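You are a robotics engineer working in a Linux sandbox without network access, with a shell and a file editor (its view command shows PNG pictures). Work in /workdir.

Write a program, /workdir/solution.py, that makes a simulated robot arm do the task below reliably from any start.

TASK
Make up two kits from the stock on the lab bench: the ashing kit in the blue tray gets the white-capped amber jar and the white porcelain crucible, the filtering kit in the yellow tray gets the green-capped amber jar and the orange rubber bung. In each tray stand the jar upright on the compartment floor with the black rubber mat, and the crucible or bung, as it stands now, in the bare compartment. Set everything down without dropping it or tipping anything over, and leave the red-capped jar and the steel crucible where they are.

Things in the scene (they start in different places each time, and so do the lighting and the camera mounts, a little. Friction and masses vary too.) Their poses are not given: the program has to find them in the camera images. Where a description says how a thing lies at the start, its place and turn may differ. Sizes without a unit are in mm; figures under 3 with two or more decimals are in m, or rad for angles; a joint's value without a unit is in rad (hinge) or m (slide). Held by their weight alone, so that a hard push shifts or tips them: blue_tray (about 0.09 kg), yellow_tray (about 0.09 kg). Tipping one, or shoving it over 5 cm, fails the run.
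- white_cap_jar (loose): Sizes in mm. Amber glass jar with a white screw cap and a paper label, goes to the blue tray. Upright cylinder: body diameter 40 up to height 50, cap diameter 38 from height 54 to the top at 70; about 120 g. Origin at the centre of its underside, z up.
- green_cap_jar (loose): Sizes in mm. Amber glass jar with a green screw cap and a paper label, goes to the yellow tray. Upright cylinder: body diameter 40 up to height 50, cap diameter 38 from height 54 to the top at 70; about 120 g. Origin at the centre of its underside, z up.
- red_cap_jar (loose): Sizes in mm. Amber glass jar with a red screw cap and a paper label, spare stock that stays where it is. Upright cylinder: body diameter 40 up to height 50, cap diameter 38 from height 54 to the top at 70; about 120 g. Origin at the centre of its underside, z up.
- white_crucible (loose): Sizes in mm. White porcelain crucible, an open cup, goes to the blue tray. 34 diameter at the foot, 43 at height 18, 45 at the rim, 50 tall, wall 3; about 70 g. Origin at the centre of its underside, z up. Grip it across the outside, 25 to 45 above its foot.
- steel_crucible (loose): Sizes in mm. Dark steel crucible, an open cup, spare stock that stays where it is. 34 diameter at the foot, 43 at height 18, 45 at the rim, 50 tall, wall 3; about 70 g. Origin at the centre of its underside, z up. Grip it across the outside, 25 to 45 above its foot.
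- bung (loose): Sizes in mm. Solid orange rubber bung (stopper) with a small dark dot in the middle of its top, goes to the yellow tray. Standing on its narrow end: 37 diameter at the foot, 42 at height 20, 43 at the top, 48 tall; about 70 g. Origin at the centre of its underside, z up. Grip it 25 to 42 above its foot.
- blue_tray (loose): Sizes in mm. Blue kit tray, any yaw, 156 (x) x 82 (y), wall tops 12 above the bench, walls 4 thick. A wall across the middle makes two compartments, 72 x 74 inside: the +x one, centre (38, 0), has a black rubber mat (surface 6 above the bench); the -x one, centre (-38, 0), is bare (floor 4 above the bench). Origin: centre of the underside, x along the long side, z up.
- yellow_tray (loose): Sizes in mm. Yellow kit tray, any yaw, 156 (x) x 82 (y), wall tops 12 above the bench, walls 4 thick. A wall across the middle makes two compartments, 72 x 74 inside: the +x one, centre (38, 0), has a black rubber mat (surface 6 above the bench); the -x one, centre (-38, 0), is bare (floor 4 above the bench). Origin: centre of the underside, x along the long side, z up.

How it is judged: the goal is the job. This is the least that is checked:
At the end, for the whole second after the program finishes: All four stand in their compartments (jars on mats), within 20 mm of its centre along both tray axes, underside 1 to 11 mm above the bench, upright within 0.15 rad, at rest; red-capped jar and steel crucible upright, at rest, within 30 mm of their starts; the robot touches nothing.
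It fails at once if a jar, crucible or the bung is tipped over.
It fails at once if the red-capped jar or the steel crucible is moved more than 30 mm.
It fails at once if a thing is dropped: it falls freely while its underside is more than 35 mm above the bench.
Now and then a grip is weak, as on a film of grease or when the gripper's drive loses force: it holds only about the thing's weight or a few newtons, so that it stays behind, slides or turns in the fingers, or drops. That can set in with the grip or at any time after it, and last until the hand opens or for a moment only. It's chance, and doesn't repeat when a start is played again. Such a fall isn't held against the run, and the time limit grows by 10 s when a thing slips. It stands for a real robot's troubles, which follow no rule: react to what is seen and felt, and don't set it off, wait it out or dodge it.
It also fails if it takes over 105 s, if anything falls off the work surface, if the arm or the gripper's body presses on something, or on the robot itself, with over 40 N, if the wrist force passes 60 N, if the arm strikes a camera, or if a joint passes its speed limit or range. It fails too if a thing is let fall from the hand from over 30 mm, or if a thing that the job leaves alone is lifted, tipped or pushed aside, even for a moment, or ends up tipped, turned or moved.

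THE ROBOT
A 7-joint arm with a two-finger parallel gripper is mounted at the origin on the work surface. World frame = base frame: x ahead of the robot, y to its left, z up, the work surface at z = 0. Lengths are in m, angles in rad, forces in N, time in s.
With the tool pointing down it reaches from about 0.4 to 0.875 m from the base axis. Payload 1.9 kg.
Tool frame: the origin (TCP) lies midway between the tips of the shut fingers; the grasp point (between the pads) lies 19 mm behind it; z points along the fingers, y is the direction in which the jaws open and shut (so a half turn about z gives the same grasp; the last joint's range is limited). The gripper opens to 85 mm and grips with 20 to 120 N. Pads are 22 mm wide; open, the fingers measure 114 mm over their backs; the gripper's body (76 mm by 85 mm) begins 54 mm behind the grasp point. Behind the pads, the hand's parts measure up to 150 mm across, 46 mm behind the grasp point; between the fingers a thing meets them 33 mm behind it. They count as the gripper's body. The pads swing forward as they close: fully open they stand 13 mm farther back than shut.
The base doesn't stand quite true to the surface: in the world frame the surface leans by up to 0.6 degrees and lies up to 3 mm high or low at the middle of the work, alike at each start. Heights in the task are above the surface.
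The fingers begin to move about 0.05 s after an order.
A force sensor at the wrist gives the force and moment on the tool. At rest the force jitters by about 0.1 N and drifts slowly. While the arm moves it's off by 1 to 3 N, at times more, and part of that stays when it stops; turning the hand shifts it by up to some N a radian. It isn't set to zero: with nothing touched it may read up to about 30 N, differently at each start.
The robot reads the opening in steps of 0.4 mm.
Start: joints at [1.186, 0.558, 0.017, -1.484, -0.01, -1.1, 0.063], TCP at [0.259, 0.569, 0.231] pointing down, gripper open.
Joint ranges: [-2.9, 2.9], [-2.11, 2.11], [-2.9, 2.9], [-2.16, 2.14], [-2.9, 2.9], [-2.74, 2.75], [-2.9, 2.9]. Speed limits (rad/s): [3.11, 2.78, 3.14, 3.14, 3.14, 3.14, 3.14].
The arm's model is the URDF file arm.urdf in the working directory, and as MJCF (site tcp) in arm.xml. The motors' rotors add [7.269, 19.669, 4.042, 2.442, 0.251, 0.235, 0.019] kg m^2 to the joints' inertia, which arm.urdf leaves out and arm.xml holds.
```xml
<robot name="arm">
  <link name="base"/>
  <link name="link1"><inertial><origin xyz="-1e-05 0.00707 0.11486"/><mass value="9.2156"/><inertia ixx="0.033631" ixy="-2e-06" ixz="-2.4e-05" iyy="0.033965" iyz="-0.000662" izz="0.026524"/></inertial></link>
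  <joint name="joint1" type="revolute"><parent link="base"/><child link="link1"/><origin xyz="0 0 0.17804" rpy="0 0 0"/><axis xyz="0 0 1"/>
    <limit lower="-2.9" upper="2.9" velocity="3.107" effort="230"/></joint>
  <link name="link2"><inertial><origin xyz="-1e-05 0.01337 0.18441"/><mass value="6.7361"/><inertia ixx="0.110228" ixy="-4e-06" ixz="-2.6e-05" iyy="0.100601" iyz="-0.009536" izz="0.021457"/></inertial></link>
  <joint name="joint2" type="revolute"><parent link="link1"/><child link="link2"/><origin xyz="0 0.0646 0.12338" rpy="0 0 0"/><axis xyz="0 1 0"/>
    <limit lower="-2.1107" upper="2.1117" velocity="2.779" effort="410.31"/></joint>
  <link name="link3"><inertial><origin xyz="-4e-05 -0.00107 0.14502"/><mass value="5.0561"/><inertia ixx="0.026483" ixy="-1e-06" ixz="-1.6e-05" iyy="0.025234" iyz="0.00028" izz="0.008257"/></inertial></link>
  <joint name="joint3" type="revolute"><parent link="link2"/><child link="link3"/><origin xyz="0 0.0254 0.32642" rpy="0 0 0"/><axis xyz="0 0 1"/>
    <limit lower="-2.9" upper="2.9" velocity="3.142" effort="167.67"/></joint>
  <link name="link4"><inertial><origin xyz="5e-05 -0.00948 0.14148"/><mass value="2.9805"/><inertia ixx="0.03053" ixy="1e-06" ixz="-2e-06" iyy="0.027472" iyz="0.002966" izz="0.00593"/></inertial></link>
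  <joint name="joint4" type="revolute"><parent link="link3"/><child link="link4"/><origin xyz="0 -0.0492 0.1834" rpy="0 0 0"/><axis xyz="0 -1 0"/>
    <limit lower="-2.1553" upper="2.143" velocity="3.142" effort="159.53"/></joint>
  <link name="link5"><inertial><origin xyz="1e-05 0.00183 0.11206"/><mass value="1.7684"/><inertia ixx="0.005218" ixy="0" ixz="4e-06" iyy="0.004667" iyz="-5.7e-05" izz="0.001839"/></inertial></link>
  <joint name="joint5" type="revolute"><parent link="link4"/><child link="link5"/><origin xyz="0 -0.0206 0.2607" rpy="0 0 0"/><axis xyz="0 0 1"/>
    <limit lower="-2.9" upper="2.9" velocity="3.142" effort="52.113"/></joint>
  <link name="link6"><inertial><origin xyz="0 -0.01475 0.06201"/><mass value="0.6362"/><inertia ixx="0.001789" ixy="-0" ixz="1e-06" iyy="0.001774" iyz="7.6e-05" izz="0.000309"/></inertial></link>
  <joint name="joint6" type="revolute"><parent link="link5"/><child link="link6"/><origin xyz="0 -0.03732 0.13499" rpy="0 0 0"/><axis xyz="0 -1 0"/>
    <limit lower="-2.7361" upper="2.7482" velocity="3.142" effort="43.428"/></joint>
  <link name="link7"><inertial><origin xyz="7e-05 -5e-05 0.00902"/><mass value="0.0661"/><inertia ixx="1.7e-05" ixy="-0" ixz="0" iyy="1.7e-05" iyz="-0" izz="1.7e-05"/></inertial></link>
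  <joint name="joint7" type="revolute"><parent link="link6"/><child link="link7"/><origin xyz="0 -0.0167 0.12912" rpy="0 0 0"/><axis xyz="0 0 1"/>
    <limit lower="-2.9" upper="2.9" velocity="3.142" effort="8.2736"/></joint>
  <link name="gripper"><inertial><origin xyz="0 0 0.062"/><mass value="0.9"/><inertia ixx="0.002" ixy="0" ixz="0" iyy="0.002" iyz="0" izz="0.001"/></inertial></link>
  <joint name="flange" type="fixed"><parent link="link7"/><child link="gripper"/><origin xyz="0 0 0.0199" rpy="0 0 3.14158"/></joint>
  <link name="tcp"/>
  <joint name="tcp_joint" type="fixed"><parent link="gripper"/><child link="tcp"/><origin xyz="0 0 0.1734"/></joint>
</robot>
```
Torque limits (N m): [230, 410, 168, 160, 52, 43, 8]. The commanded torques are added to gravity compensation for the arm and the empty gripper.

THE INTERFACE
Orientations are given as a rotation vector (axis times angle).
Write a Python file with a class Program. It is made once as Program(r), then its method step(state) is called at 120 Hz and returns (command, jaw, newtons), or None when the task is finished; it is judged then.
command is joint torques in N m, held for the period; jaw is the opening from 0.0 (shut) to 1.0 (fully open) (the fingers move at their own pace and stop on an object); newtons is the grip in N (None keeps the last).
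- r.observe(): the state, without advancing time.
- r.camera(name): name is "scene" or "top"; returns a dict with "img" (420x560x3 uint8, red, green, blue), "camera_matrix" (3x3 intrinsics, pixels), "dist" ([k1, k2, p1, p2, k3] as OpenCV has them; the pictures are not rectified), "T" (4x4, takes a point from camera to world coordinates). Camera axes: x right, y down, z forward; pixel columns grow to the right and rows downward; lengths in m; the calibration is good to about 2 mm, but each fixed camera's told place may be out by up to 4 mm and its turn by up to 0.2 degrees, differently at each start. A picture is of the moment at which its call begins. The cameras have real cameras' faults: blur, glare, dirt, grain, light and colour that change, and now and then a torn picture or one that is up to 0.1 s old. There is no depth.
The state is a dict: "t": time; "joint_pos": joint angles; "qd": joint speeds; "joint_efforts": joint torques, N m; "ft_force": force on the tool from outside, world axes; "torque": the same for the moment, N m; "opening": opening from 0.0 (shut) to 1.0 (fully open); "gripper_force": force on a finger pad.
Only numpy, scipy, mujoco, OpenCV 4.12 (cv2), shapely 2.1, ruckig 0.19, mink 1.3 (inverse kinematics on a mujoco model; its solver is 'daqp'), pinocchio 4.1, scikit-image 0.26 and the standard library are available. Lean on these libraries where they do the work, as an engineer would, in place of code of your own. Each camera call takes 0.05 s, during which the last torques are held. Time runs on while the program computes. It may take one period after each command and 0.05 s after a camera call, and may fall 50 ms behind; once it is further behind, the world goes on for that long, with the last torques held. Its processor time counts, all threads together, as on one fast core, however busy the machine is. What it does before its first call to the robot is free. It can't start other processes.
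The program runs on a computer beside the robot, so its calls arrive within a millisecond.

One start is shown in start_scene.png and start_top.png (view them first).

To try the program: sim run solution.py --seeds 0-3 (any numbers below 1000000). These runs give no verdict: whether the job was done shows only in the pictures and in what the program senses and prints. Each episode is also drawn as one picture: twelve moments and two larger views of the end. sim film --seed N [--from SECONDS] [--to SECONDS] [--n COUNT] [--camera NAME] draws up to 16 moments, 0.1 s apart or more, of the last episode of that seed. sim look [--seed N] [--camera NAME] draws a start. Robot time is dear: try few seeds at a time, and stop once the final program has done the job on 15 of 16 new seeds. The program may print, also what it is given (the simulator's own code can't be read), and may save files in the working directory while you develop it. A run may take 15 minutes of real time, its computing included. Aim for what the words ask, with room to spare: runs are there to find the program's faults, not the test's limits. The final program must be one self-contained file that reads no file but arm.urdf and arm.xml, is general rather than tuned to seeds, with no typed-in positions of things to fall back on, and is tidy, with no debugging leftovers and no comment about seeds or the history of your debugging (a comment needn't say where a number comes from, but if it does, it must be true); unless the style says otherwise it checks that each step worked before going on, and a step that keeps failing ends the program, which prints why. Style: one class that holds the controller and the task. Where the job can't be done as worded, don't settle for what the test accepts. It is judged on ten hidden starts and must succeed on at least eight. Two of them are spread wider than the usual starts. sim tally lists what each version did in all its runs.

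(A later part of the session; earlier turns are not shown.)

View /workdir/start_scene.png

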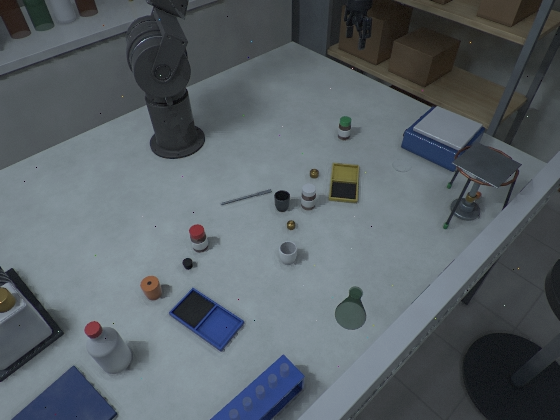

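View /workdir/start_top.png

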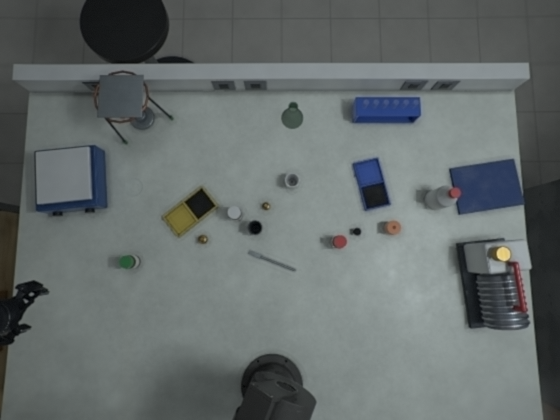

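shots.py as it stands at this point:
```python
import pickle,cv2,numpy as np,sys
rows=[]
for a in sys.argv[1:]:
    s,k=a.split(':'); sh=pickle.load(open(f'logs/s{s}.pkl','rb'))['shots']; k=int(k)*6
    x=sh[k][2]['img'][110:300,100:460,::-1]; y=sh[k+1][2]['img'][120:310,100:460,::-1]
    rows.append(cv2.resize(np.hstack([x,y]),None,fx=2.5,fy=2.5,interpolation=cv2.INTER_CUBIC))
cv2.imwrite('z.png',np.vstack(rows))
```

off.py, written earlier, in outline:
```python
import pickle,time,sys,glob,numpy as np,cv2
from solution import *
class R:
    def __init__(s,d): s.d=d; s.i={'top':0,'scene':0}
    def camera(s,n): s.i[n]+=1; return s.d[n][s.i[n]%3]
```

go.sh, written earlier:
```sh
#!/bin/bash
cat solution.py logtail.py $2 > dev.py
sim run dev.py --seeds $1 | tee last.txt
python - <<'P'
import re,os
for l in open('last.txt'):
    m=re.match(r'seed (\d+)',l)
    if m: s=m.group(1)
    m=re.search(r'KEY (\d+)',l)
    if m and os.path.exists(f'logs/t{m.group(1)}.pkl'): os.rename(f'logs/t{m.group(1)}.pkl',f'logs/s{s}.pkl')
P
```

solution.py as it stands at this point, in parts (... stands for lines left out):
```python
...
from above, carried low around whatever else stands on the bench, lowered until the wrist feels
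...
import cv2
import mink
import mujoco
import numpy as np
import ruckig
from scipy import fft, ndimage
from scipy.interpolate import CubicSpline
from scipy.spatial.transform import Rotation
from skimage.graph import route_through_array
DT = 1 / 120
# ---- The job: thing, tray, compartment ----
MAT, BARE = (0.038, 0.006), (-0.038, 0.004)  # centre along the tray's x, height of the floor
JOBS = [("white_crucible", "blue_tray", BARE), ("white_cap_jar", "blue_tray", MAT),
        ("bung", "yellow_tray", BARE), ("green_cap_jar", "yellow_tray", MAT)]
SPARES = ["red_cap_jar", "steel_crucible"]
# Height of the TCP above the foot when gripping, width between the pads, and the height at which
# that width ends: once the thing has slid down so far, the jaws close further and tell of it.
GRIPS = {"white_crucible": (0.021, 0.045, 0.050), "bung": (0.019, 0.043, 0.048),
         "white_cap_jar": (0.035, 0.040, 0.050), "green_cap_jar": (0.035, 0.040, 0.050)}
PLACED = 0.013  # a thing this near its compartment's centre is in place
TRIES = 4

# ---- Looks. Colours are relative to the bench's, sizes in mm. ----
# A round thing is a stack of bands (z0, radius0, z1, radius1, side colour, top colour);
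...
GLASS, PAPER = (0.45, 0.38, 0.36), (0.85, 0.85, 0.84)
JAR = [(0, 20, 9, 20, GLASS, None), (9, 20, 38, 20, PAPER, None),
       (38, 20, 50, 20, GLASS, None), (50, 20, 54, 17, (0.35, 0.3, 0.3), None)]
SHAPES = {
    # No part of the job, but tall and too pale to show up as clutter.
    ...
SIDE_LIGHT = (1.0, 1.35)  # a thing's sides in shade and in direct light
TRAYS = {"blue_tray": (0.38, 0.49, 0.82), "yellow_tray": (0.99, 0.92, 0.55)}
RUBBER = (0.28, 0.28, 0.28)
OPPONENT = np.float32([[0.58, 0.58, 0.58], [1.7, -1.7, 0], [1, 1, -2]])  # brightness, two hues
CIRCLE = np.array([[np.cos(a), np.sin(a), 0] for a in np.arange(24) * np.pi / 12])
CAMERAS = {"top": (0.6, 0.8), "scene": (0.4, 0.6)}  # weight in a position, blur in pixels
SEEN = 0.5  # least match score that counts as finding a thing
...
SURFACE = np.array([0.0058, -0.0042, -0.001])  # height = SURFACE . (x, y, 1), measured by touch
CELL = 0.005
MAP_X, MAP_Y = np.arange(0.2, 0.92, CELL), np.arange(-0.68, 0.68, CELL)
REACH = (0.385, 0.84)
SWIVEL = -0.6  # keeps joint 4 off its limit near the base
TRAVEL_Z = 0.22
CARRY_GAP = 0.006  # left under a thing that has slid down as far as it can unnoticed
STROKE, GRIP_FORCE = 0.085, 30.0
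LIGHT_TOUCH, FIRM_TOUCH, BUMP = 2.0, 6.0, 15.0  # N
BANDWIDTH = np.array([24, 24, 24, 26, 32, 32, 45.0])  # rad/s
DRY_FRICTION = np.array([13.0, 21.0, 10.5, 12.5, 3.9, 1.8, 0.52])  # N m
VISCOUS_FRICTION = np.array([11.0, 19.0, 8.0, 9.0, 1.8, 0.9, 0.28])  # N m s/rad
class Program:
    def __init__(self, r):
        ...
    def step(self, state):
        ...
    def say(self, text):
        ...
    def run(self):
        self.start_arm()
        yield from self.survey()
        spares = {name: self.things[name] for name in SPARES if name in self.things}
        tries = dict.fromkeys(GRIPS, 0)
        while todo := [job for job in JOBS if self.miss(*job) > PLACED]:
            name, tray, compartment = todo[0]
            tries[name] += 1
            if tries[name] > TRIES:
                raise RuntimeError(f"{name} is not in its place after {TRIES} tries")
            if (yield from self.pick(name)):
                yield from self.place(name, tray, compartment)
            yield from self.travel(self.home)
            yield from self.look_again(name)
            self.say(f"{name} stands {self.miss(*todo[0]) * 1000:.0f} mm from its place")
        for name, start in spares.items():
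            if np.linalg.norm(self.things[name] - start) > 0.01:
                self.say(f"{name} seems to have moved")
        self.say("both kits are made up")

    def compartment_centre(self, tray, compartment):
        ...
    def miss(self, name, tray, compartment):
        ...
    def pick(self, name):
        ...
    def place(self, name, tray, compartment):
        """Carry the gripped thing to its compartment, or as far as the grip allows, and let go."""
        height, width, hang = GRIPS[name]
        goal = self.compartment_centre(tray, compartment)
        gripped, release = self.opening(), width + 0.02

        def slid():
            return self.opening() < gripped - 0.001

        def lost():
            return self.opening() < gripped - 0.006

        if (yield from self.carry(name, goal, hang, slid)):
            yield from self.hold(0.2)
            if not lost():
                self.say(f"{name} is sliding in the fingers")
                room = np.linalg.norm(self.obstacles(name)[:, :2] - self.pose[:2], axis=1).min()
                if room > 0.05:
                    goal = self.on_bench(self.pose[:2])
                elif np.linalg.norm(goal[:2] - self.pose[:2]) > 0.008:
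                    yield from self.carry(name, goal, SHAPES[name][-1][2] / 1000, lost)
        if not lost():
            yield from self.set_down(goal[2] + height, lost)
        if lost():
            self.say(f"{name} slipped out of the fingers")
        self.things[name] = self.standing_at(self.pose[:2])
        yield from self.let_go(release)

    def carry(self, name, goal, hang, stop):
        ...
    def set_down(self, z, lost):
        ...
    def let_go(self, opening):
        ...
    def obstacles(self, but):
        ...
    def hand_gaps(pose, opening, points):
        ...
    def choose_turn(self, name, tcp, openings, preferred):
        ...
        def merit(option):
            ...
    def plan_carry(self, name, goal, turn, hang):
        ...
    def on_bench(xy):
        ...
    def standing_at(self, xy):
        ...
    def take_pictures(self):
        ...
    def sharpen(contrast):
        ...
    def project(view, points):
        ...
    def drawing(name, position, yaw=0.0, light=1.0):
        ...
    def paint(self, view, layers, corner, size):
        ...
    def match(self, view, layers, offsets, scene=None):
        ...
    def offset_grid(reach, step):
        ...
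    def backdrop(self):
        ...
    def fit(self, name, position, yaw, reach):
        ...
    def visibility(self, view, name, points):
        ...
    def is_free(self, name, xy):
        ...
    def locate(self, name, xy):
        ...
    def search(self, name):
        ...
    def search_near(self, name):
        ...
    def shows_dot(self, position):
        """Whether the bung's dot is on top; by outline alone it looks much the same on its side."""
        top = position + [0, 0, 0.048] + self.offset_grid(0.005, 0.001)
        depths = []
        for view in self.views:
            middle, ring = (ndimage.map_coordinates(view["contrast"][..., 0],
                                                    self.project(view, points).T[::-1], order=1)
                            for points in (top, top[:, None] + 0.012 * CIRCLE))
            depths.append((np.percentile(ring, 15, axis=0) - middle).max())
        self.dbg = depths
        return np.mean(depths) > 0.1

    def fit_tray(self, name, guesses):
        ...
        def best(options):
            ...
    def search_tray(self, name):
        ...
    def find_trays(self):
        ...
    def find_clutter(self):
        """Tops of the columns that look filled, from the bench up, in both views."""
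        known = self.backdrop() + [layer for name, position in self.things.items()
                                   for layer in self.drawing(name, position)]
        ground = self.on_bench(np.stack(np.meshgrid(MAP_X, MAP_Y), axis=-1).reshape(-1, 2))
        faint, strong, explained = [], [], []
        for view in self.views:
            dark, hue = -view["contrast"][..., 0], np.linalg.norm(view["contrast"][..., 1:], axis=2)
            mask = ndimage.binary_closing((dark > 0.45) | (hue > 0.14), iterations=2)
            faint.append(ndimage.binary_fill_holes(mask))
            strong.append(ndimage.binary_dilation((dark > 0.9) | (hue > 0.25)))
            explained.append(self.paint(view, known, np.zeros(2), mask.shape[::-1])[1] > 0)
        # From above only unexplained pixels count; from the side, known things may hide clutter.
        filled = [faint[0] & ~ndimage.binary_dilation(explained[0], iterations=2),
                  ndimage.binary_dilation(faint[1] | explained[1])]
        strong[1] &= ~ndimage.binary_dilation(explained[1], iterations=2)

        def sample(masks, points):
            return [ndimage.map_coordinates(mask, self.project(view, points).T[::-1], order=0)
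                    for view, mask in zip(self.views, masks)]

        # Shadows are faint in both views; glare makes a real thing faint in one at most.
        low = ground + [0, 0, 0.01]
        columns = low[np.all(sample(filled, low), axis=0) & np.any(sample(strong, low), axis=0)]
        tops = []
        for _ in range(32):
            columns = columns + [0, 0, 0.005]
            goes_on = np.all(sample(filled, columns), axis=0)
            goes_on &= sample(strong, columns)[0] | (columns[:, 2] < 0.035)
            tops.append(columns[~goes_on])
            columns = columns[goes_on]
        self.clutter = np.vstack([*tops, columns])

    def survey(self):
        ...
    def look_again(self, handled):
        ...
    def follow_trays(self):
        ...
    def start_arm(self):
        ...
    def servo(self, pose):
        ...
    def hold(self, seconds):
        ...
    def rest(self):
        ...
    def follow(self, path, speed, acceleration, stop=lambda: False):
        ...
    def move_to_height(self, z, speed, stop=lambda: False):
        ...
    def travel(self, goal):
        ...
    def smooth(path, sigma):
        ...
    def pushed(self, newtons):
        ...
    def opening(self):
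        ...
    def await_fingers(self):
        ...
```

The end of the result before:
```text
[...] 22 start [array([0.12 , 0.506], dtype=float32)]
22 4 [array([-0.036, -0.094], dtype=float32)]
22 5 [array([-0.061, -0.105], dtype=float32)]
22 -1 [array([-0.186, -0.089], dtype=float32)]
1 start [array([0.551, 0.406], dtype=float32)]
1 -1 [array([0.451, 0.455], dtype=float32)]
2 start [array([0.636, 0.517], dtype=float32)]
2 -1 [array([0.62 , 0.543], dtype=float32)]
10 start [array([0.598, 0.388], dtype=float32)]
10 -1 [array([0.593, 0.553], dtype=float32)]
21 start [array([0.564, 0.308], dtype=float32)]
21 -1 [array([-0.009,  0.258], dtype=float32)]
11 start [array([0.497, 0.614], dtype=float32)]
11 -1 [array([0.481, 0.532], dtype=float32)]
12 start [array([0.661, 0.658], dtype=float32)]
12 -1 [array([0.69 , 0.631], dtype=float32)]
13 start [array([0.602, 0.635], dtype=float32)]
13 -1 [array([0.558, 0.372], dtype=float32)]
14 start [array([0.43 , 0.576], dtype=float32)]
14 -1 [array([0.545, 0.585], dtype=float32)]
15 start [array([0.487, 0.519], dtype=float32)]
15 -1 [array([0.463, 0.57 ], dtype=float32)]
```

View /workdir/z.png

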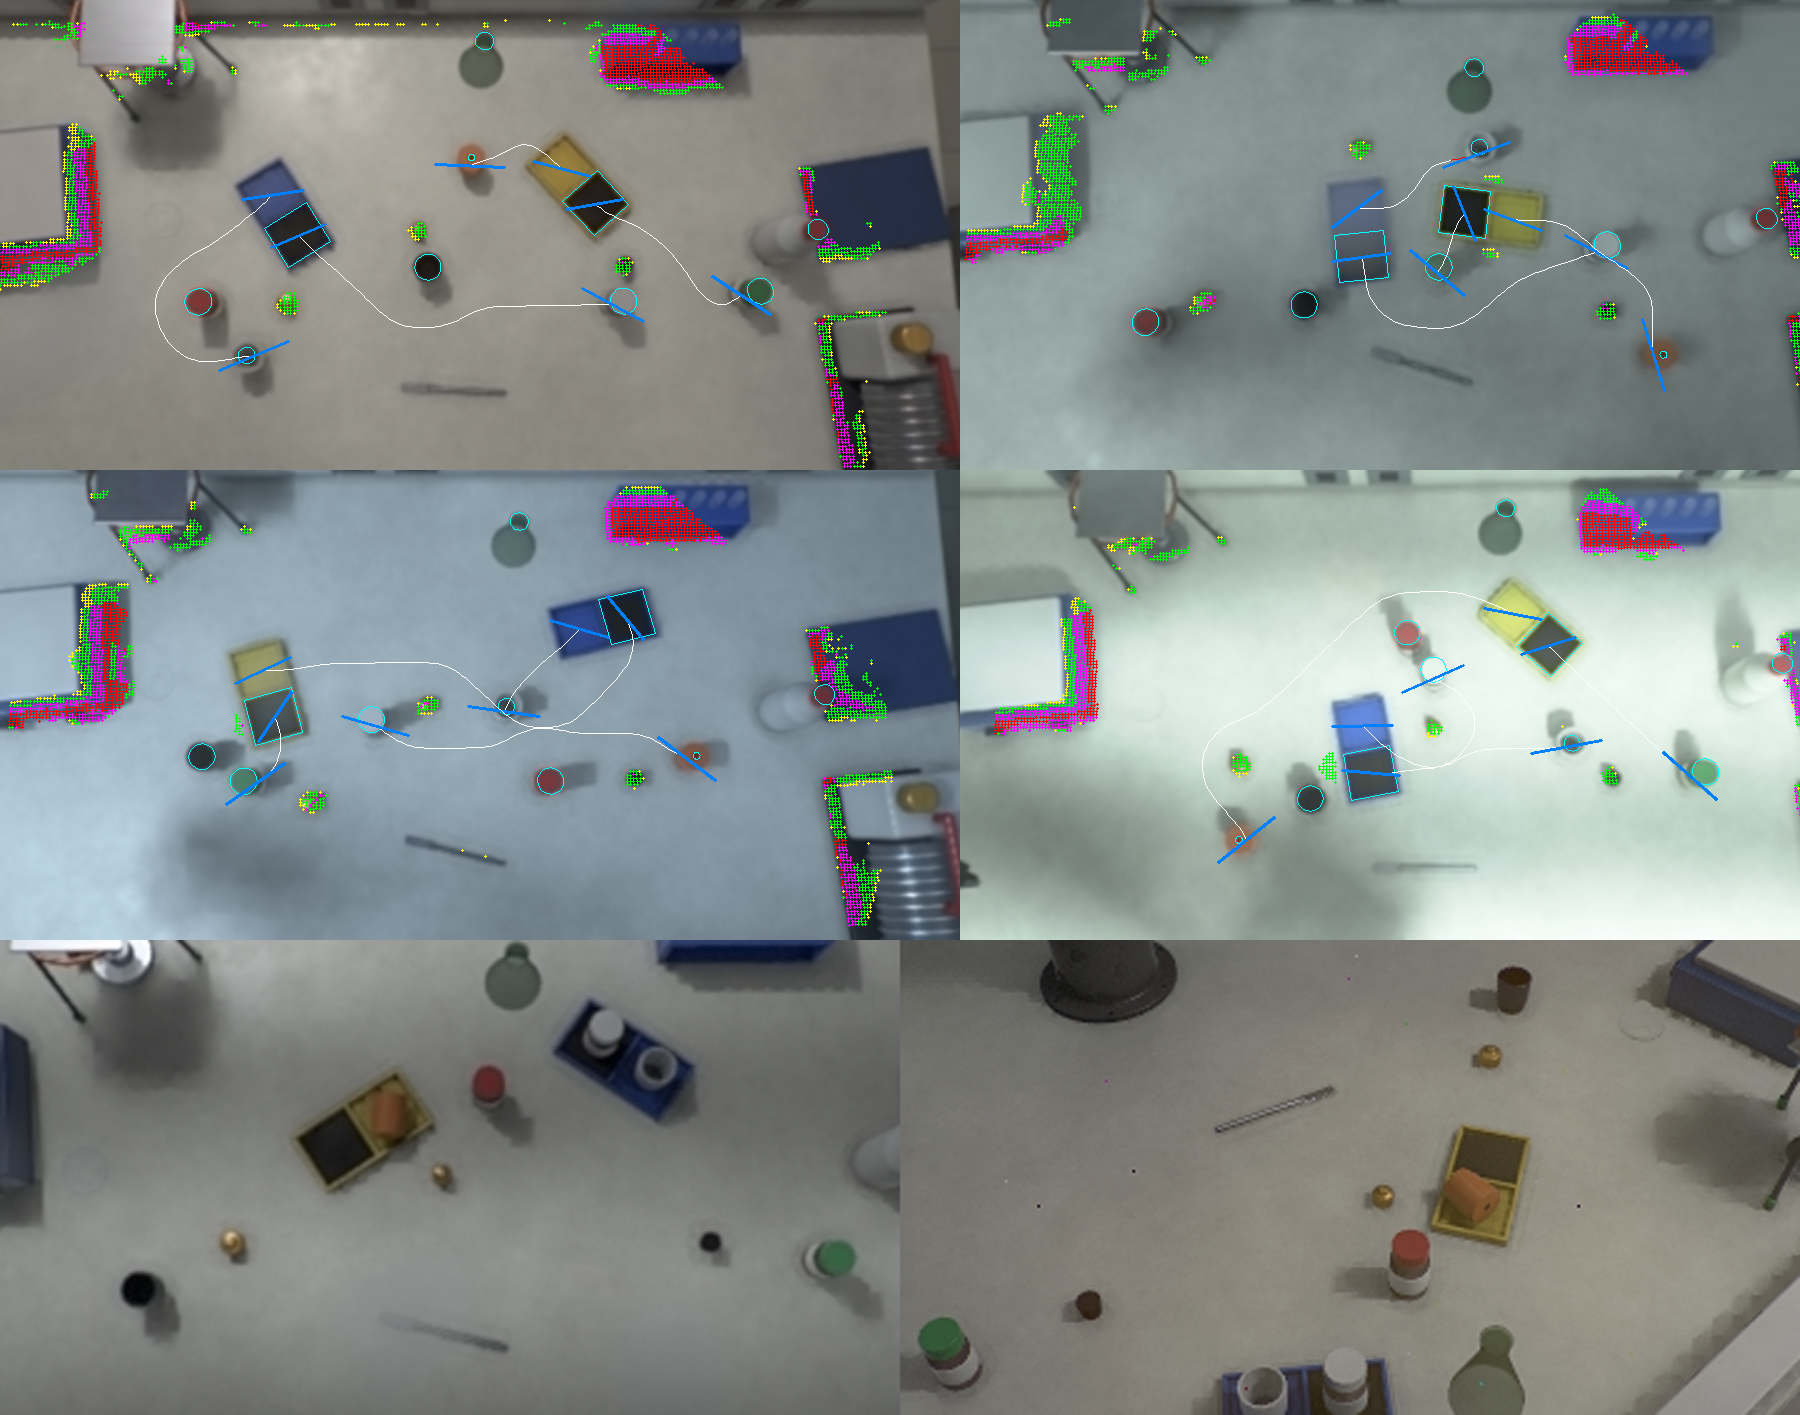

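```bash
cd /workdir; python - <<'E'
s=open('solution.py').read()
s=s.replace("        self.dbg = depths\n        return np.mean(depths) > 0.1","        return max(depths) > 0.08")
open('solution.py','w').write(s)
E
cat > injtail.py <<'E'
Log=Program
class Program(Log):
    win=(0,0);w=0;seen=None
    def place(s,name,*a):
        s.seen=s.seen or set(); t=s.state['t']; s.w=s.opening()+.003
        if name not in s.seen:
            s.win={'white_crucible':(t+1.7,t+1.8),'white_cap_jar':(t+1.6,t+1.65),'bung':(t+1.5,t+1.6),'green_cap_jar':(t+1.8,t+1.9)}[name]
        s.seen.add(name)
        yield from super().place(name,*a)
    def step(s,st):
        o=super().step(st)
        if o and s.win[0]<st['t']<s.win[1]: o=(o[0],s.w/STROKE,o[2])
        return o
E
time ./go.sh 20-22 injtail.py; sim tally | tail -2
```

```text
seed 20: ran (71.97 s, 5.02 s of it while the program computed)
  peaks (forces smoothed over 0.04 s; joint_speed as a share of its limit): {'wrist_N': 23.8, 'joint_speed': 0.48}
  printed:
    KEY 96831167
      8.6 s  white_crucible slipped out of the fingers
     11.9 s  white_crucible stands 508 mm from its place
     28.1 s  white_crucible stands 6 mm from its place
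     35.4 s  white_cap_jar is sliding in the fingers
     40.5 s  white_cap_jar stands 280 mm from its place
     57.6 s  white_cap_jar stands 3 mm from its place
     64.2 s  bung slipped out of the fingers
     70.1 s  giving up: cannot see bung standing where it was left
seed 21: ran (64.54 s, 6.1 s of it while the program computed)
  peaks (forces smoothed over 0.04 s; joint_speed as a share of its limit): {'wrist_N': 23.35, 'joint_speed': 0.34}
  printed:
    KEY 56458076
      9.5 s  white_crucible slipped out of the fingers
     12.4 s  white_crucible stands 223 mm from its place
     25.8 s  white_crucible stands 5 mm from its place
     32.5 s  white_cap_jar is sliding in the fingers
     37.0 s  white_cap_jar stands 289 mm from its place
     50.7 s  white_cap_jar stands 6 mm from its place
     57.2 s  bung slipped out of the fingers
     62.8 s  giving up: cannot see bung standing where it was left
seed 22: ran (84.64 s, 4.51 s of it while the program computed)
  peaks (forces smoothed over 0.04 s; joint_speed as a share of its limit): {'wrist_N': 20.76, 'joint_speed': 0.33}
  printed:
    KEY 37268067
      8.9 s  white_crucible slipped out of the fingers
     13.0 s  white_crucible stands 152 mm from its place
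     26.7 s  white_crucible stands 1 mm from its place
     32.3 s  white_cap_jar is sliding in the fingers
     43.2 s  white_cap_jar stands 1 mm from its place
     49.2 s  bung slipped out of the fingers
     52.8 s  bung stands 124 mm from its place
     65.2 s  bung stands 0 mm from its place
     72.6 s  green_cap_jar is sliding in the fingers
     82.6 s  green_cap_jar stands 4 mm from its place
     82.6 s  both kits are made up
seed 20 drawn, picture: /workdir/pics/film_31_20.png
seed 21 drawn, picture: /workdir/pics/film_31_21.png
seed 22 drawn, picture: /workdir/pics/film_31_22.png
3 run
version 7, dev.py: 3 runs, on seeds 20-22; peak wrist force 24 N, highest fall 38 mm, largest shift of a thing to be left alone 7 mm
The program as it stands hasn't run.

real	3m45.335s
user	0m0.106s
sys	0m0.083s
```

```bash
cd /workdir; python shots.py 20:0 20:5 21:0 21:5; python - <<'E'
import pickle,numpy as np
np.set_printoptions(precision=3,suppress=True,linewidth=200)
for s,a,b in((21,56.6,57.1),(20,63.6,64.1),(21,32.0,32.4)):
    L=pickle.load(open(f'logs/s{s}.pkl','rb'))['log'];M=L[(L[:,0]>a)&(L[:,0]<b)][::4]
    print(np.c_[M[:,0],M[:,15:19],M[:,23]*85,M[:,24],M[:,20:23]])
E
```

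View /workdir/z.png

```text
[[56.608  0.679 -0.066  0.061  0.    41.69  30.463 -5.583  2.99  -2.195]
 [56.642  0.68  -0.07   0.062  0.    41.69  30.464 -5.531  2.597 -2.147]
 [56.675  0.682 -0.074  0.062  0.    41.69  30.464 -4.569  2.129 -2.135]
 [56.708  0.684 -0.078  0.063  0.    41.69  30.464 -5.866  1.6   -1.285]
 [56.742  0.685 -0.082  0.064  0.    41.69  30.464 -4.647  4.154 -0.526]
 [56.775  0.687 -0.086  0.064  0.    42.759  0.079 -5.855  4.768 -1.35 ]
 [56.808  0.689 -0.09   0.064  0.    44.54   0.    -6.189  5.424 -1.208]
 [56.842  0.691 -0.094  0.065  0.    44.54   0.    -5.182  5.461 -0.683]
 [56.875  0.693 -0.097  0.065  0.    43.471  0.    -5.407  4.131  0.129]
 [56.908  0.694 -0.101  0.065  0.    38.839  0.    -5.117  4.49  -0.212]
 [56.942  0.696 -0.104  0.065  0.    33.851  0.    -5.273  1.415 -1.083]
 [56.975  0.696 -0.105  0.065  0.    28.862  0.    -4.992  2.763 -0.917]
 [57.008  0.696 -0.105  0.065  0.    23.874  0.    -4.535  5.417 -0.411]
 [57.042  0.696 -0.105  0.065  0.    18.885  0.    -5.882  3.12  -1.081]
 [57.075  0.696 -0.105  0.065  0.    13.897  0.    -5.063  4.627 -0.396]]
[[63.608  0.403 -0.262  0.082  0.873 41.69  30.435 13.792 -2.571  1.62 ]
 [63.642  0.403 -0.262  0.082  0.873 41.69  30.436 13.681 -2.914  1.239]
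 [63.675  0.403 -0.263  0.082  0.873 41.69  30.435 13.539 -2.697  1.289]
 [63.708  0.402 -0.263  0.082  0.873 41.69  30.436 14.702 -2.374  1.675]
 [63.742  0.402 -0.263  0.082  0.873 41.69  30.438 14.957 -2.23   1.236]
 [63.775  0.4   -0.263  0.082  0.873 43.115  0.108 14.443 -2.168  2.087]
 [63.808  0.398 -0.263  0.082  0.873 44.54   0.    15.075 -2.52   0.768]
 [63.842  0.396 -0.263  0.082  0.873 44.54   0.034 14.326 -2.071  1.633]
 [63.875  0.394 -0.264  0.082  0.873 43.471  0.    14.834 -3.677  1.724]
 [63.908  0.391 -0.263  0.082  0.873 38.839  0.    13.487 -4.185  1.627]
 [63.942  0.389 -0.263  0.081  0.873 33.851  0.    10.375 -3.115  0.819]
 [63.975  0.388 -0.263  0.081  0.873 28.862  0.    13.372 -2.513  1.91 ]
 [64.008  0.388 -0.263  0.081  0.873 23.874  0.    13.391 -2.694  1.524]
 [64.042  0.388 -0.263  0.081  0.873 18.885  0.    13.808 -2.664  1.693]
 [64.075  0.388 -0.263  0.081  0.873 13.897  0.    13.791 -2.857  1.771]]
[[32.008  0.45  -0.175  0.059 -0.    38.483 30.354 -6.64   3.829 -1.351]
 [32.042  0.45  -0.17   0.058 -0.    38.483 30.354 -8.314  4.175 -2.388]
 [32.075  0.45  -0.166  0.058 -0.    38.483 30.354 -6.813  4.19  -3.167]
 [32.108  0.45  -0.162  0.058 -0.    40.621  0.    -6.271  4.34  -1.33 ]
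 [32.142  0.45  -0.157  0.058 -0.    39.908  0.01  -6.175  3.948 -0.821]
 [32.175  0.45  -0.153  0.058 -0.    37.058 31.514 -6.636  3.449 -1.599]
 [32.208  0.45  -0.15   0.058 -0.    37.058 31.311 -5.376  7.66  -2.316]
 [32.242  0.45  -0.149  0.058 -0.    37.058 31.305 -5.963  5.19  -1.924]
 [32.275  0.45  -0.149  0.058 -0.    37.058 31.302 -6.695  2.022 -1.983]
 [32.308  0.45  -0.149  0.058 -0.    37.058 31.31  -5.287  4.048 -1.728]
 [32.342  0.45  -0.149  0.058 -0.    37.058 31.305 -6.117  3.042 -1.8  ]
 [32.375  0.45  -0.149  0.058 -0.    37.058 31.307 -5.565  3.715 -1.755]]
```

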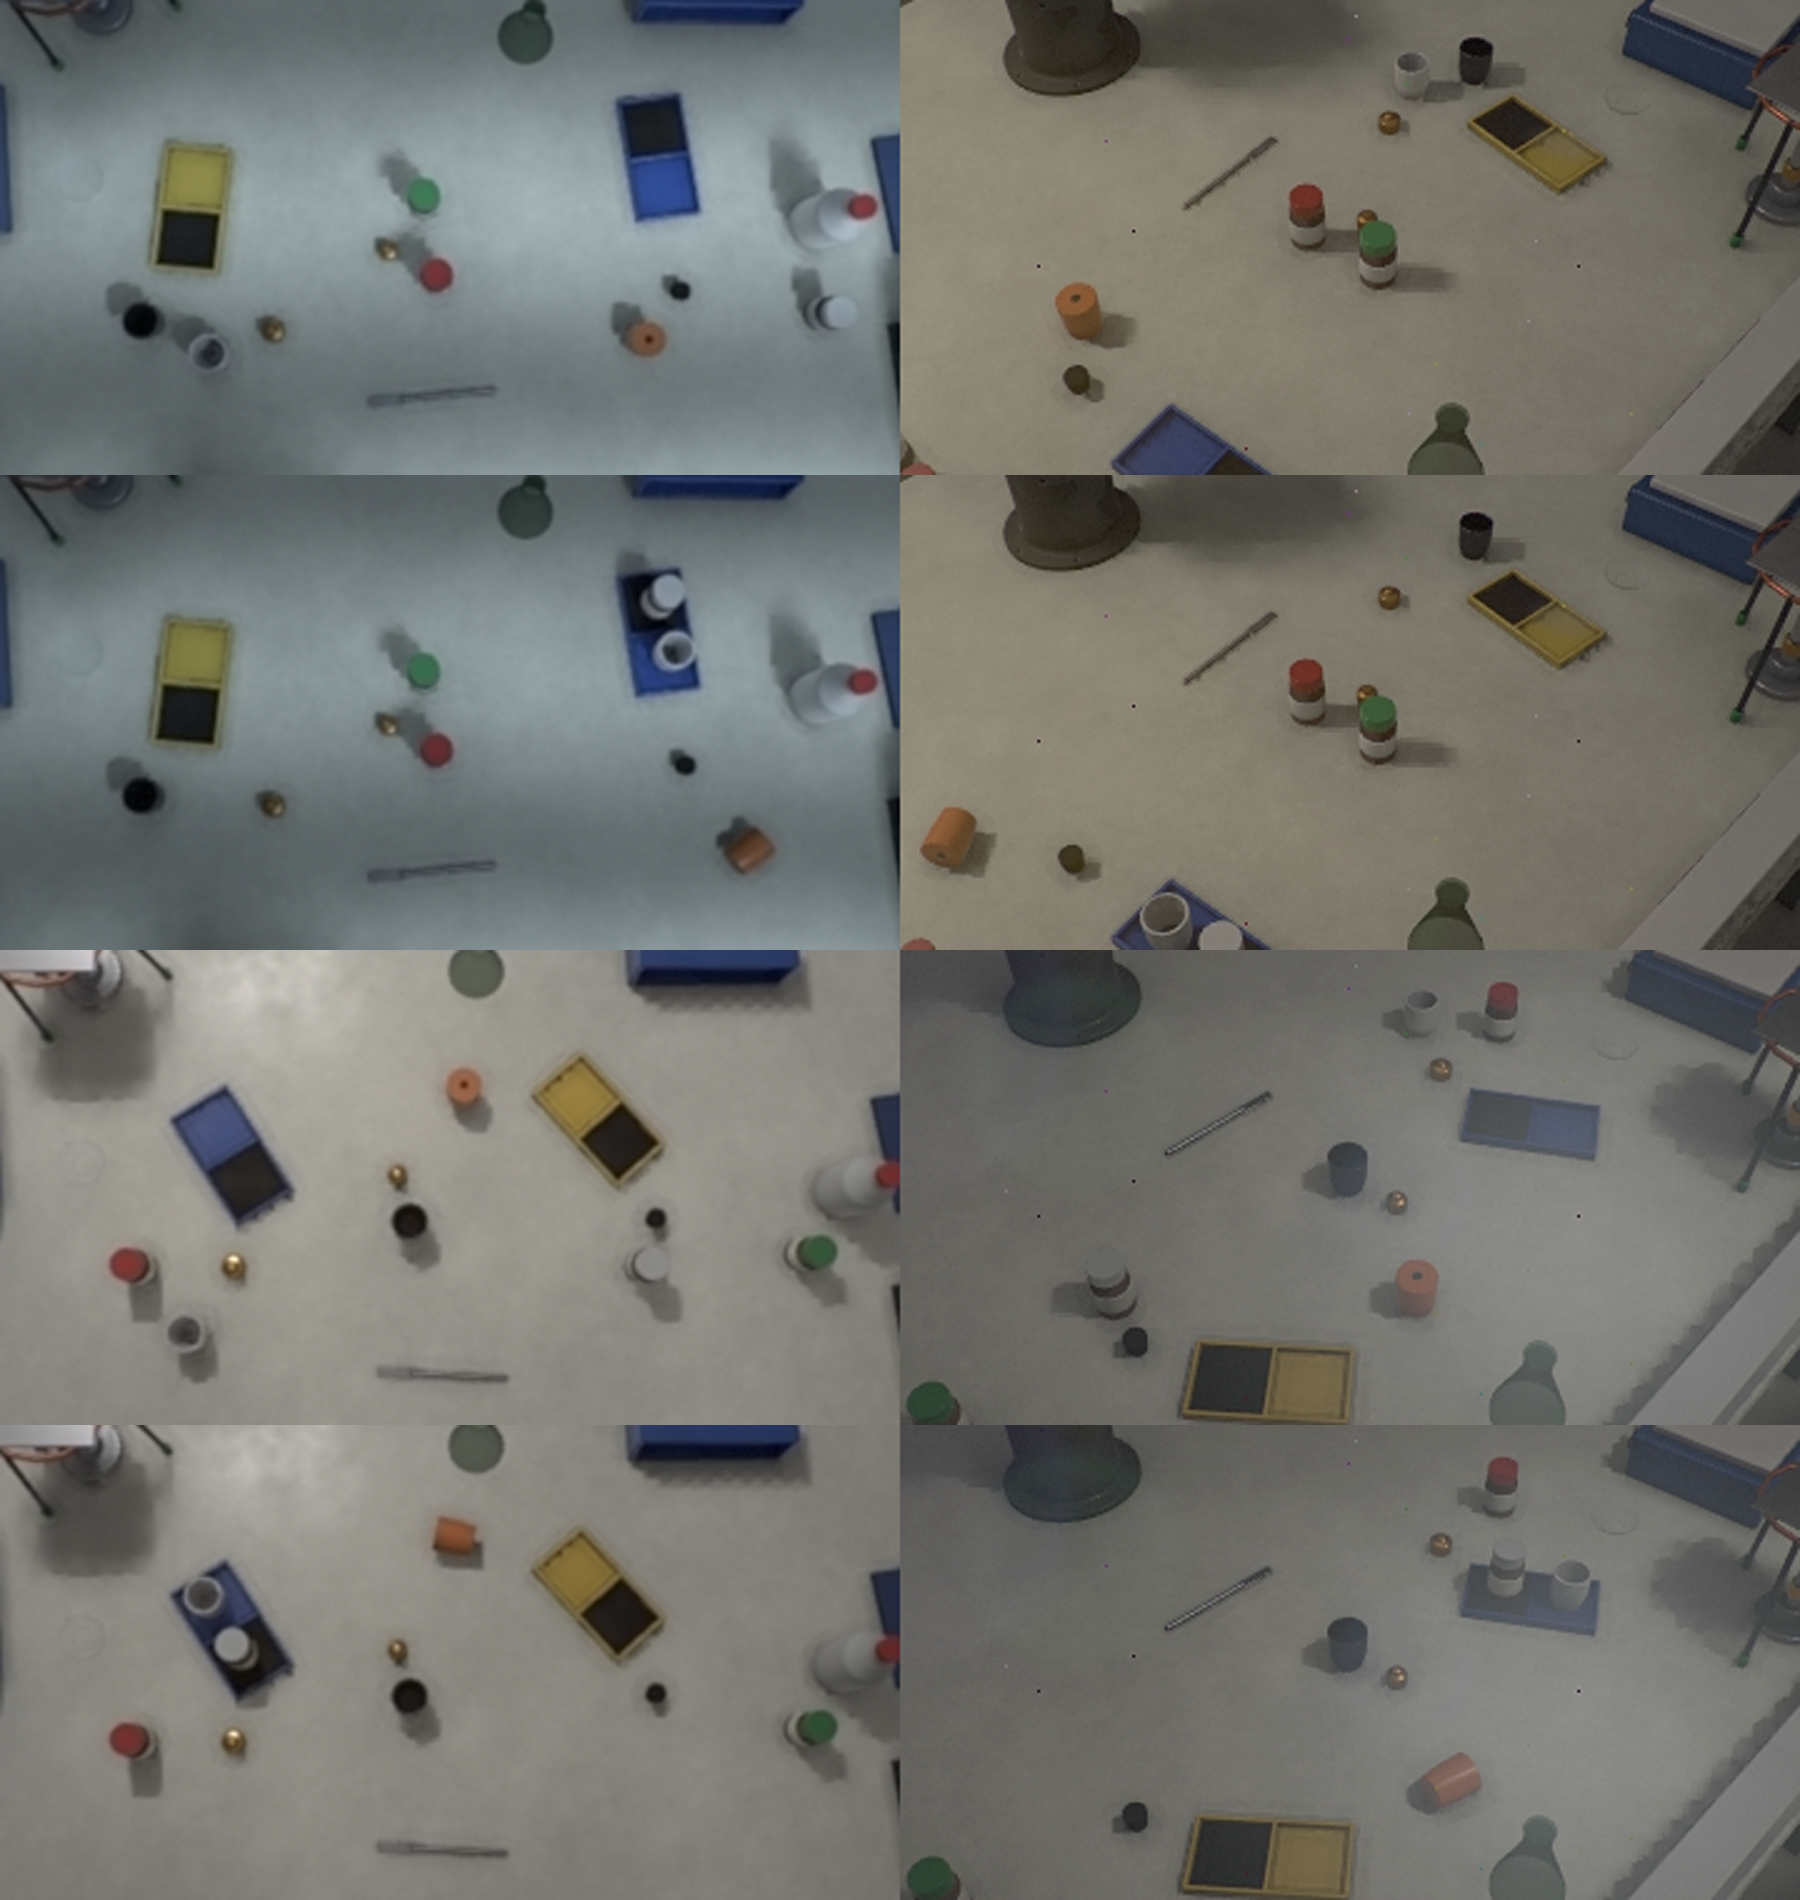

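```bash
cd /workdir; python - <<'E'
s=open('solution.py').read()
def rep(a,b):
    global s
    assert s.count(a)==1,a
    s=s.replace(a,b)
def span(a,b,new):
    global s
    i=s.index(a); j=s.index(b,i); s=s[:i]+new+s[j:]
rep('(0.021, 0.045, 0.050), "bung": (0.019,','(0.023, 0.045, 0.050), "bung": (0.022,')
rep('''            strong.append(ndimage.binary_dilation((dark > 0.9) | (hue > 0.25)))
            explained.append(self.paint(view, known, np.zeros(2), mask.shape[::-1])[1] > 0)
''','''            explained.append(self.paint(view, known, np.zeros(2), mask.shape[::-1])[1] > 0)
            mask = ~ndimage.binary_dilation(explained[-1], iterations=3)
            strong.append(ndimage.binary_dilation(mask & ((dark > 1.1) | (hue > 0.27))))
''')
rep("        strong[1] &= ~ndimage.binary_dilation(explained[1], iterations=2)\n","")
span("    def place(","        if not lost():\n            yield from self.set_down",'''    def place(self, name, tray, compartment, time_to_regrip):
        """Carry the gripped thing to its compartment, or as far as the grip allows, and let go."""
        height, width, hang = GRIPS[name]
        start, goal = self.pose[:2], self.compartment_centre(tray, compartment)
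        gripped, squeeze = self.opening(), self.state["gripper_force"]

        def slid():
            return self.opening() < gripped - 0.001

        def lost():
            return self.opening() < gripped - 0.006

        def failing():
            return slid() or self.state["gripper_force"] < 0.85 * squeeze

        if (yield from self.carry(name, goal, hang, failing)):
            yield from self.hold(0.1)
            self.say(f"the grip on {name} is giving way")
            here = self.pose[:2]
            room = np.linalg.norm(self.obstacles(name)[:, :2] - here, axis=1).min()
            if time_to_regrip and (room > 0.045 or np.linalg.norm(here - start) < 0.003):
                goal = self.standing_at(here)
            elif not lost() and np.linalg.norm(goal[:2] - here) > 0.008:
                length = SHAPES[name][-1][2] / 1000
                yield from self.carry(name, goal, max(hang, length), lost)
''')
rep("yield from self.let_go(release)","yield from self.let_go(width + 0.02)")
rep("yield from self.place(name, tray, compartment)","""time_left = TIME_LIMIT - self.state["t"] - JOB_TIME * len(todo)
                yield from self.place(name, tray, compartment, time_left > JOB_TIME / 2)""")
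rep("TRIES = 4\n","TRIES = 4\nTIME_LIMIT, JOB_TIME = 105.0, 16.0  # s in all, and about what one thing takes\n")
open('solution.py','w').write(s)
E
cat > cl.py <<'E'
from off import *
for s in sys.argv[1:]:
    p=load(s)
    for _ in p.survey(): pass
    c=p.clutter; c=c[(abs(c[:,1])<.45)&(c[:,0]<.76)]
    g=np.zeros((200,300),bool); ij=np.rint((c[:,:2]-[0,-.7])/CELL).astype(int); g[tuple(ij.T)]=1
    l,n=ndimage.label(g,np.ones((3,3))); lab=l[tuple(ij.T)]
    o=[f'{(lab==k).sum()}:{c[lab==k,2].max()*1000:.0f}' for k in range(1,n+1)]
    hs=[]
    for n,tr,cc in JOBS:
        h,w,hang=GRIPS[n]; tcp=p.things[n]+[0,0,h]; turn,op=p.choose_turn(n,tcp,w+np.array([.036,.024]),0)
        p.pose=np.r_[tcp,turn,SWIVEL]; g=p.compartment_centre(tr,cc); t2,_=p.choose_turn(n,g+[0,0,h],[w+.02],turn)
        path=p.plan_carry(n,g,t2,hang); hs.append(f'{(path[:,2].max()-h)*1000:.0f}mm/{np.linalg.norm(np.diff(path[:,:2],axis=0),axis=1).sum():.2f}'); p.things[n]=g
    print(s,o,hs)
E
export OMP_NUM_THREADS=1; python cl.py 0 1 2 3 4 > a.txt & python cl.py 5 6 7 8 9 >b.txt & python cl.py 10 11 12 13 14 >c.txt & python cl.py 15 20 21 22 > d.txt; wait; cat a.txt b.txt c.txt d.txt
```

```text
0 ['25:53', '40:100', '8:38', '14:38', '28:48'] ['52mm/0.22', '32mm/0.46', '43mm/0.34', '32mm/0.10']
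1 ['24:53', '40:46', '27:42'] ['44mm/0.27', '32mm/0.57', '42mm/0.45', '31mm/0.30']
2 ['22:48', '47:46', '33:47'] ['43mm/0.21', '31mm/0.67', '44mm/0.18', '33mm/0.34']
3 ['42:46', '25:53', '30:47'] ['44mm/0.27', '32mm/0.12', '42mm/0.13', '31mm/0.38']
4 ['44:50', '26:103', '30:47'] ['43mm/0.17', '32mm/0.55', '43mm/0.52', '32mm/0.33']
5 ['45:66', '24:53', '32:67'] ['45mm/0.18', '33mm/0.53', '41mm/0.70', '30mm/0.11']
6 ['38:50', '25:53', '27:42'] ['44mm/0.76', '31mm/0.42', '43mm/0.13', '32mm/0.72']
7 ['28:53', '40:51', '26:47'] ['45mm/0.21', '33mm/0.35', '42mm/0.26', '31mm/0.57']
8 ['28:53', '44:46', '27:42'] ['42mm/0.54', '30mm/0.13', '43mm/0.41', '32mm/0.29']
9 ['40:50', '23:48', '31:47'] ['45mm/0.25', '33mm/0.45', '41mm/0.39', '30mm/0.12']
10 ['45:56', '23:53', '30:47', '17:39'] ['42mm/0.57', '30mm/0.35', '44mm/0.88', '33mm/0.13']
11 ['22:38', '25:36', '34:46', '22:42'] ['42mm/0.35', '30mm/0.29', '44mm/0.75', '33mm/0.30']
12 ['45:45', '26:53', '33:52'] ['44mm/0.73', '32mm/0.11', '42mm/0.50', '31mm/0.59']
13 ['22:52', '42:46', '28:42'] ['44mm/0.27', '32mm/0.69', '42mm/0.44', '31mm/0.29']
14 ['31:47', '43:50', '29:47'] ['44mm/0.52', '32mm/0.29', '42mm/0.29', '32mm/0.88']
15 ['43:45', '23:53', '33:47'] ['44mm/0.84', '30mm/0.12', '43mm/0.23', '32mm/0.27']
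20 ['37:46', '25:58', '22:42'] ['45mm/0.65', '33mm/0.74', '41mm/0.63', '30mm/0.30']
21 ['35:46', '21:53', '24:42'] ['42mm/0.45', '30mm/0.54', '44mm/0.16', '33mm/0.29']
22 ['30:53', '54:51', '31:47'] ['45mm/0.24', '39mm/0.57', '42mm/0.20', '31mm/0.66']
```

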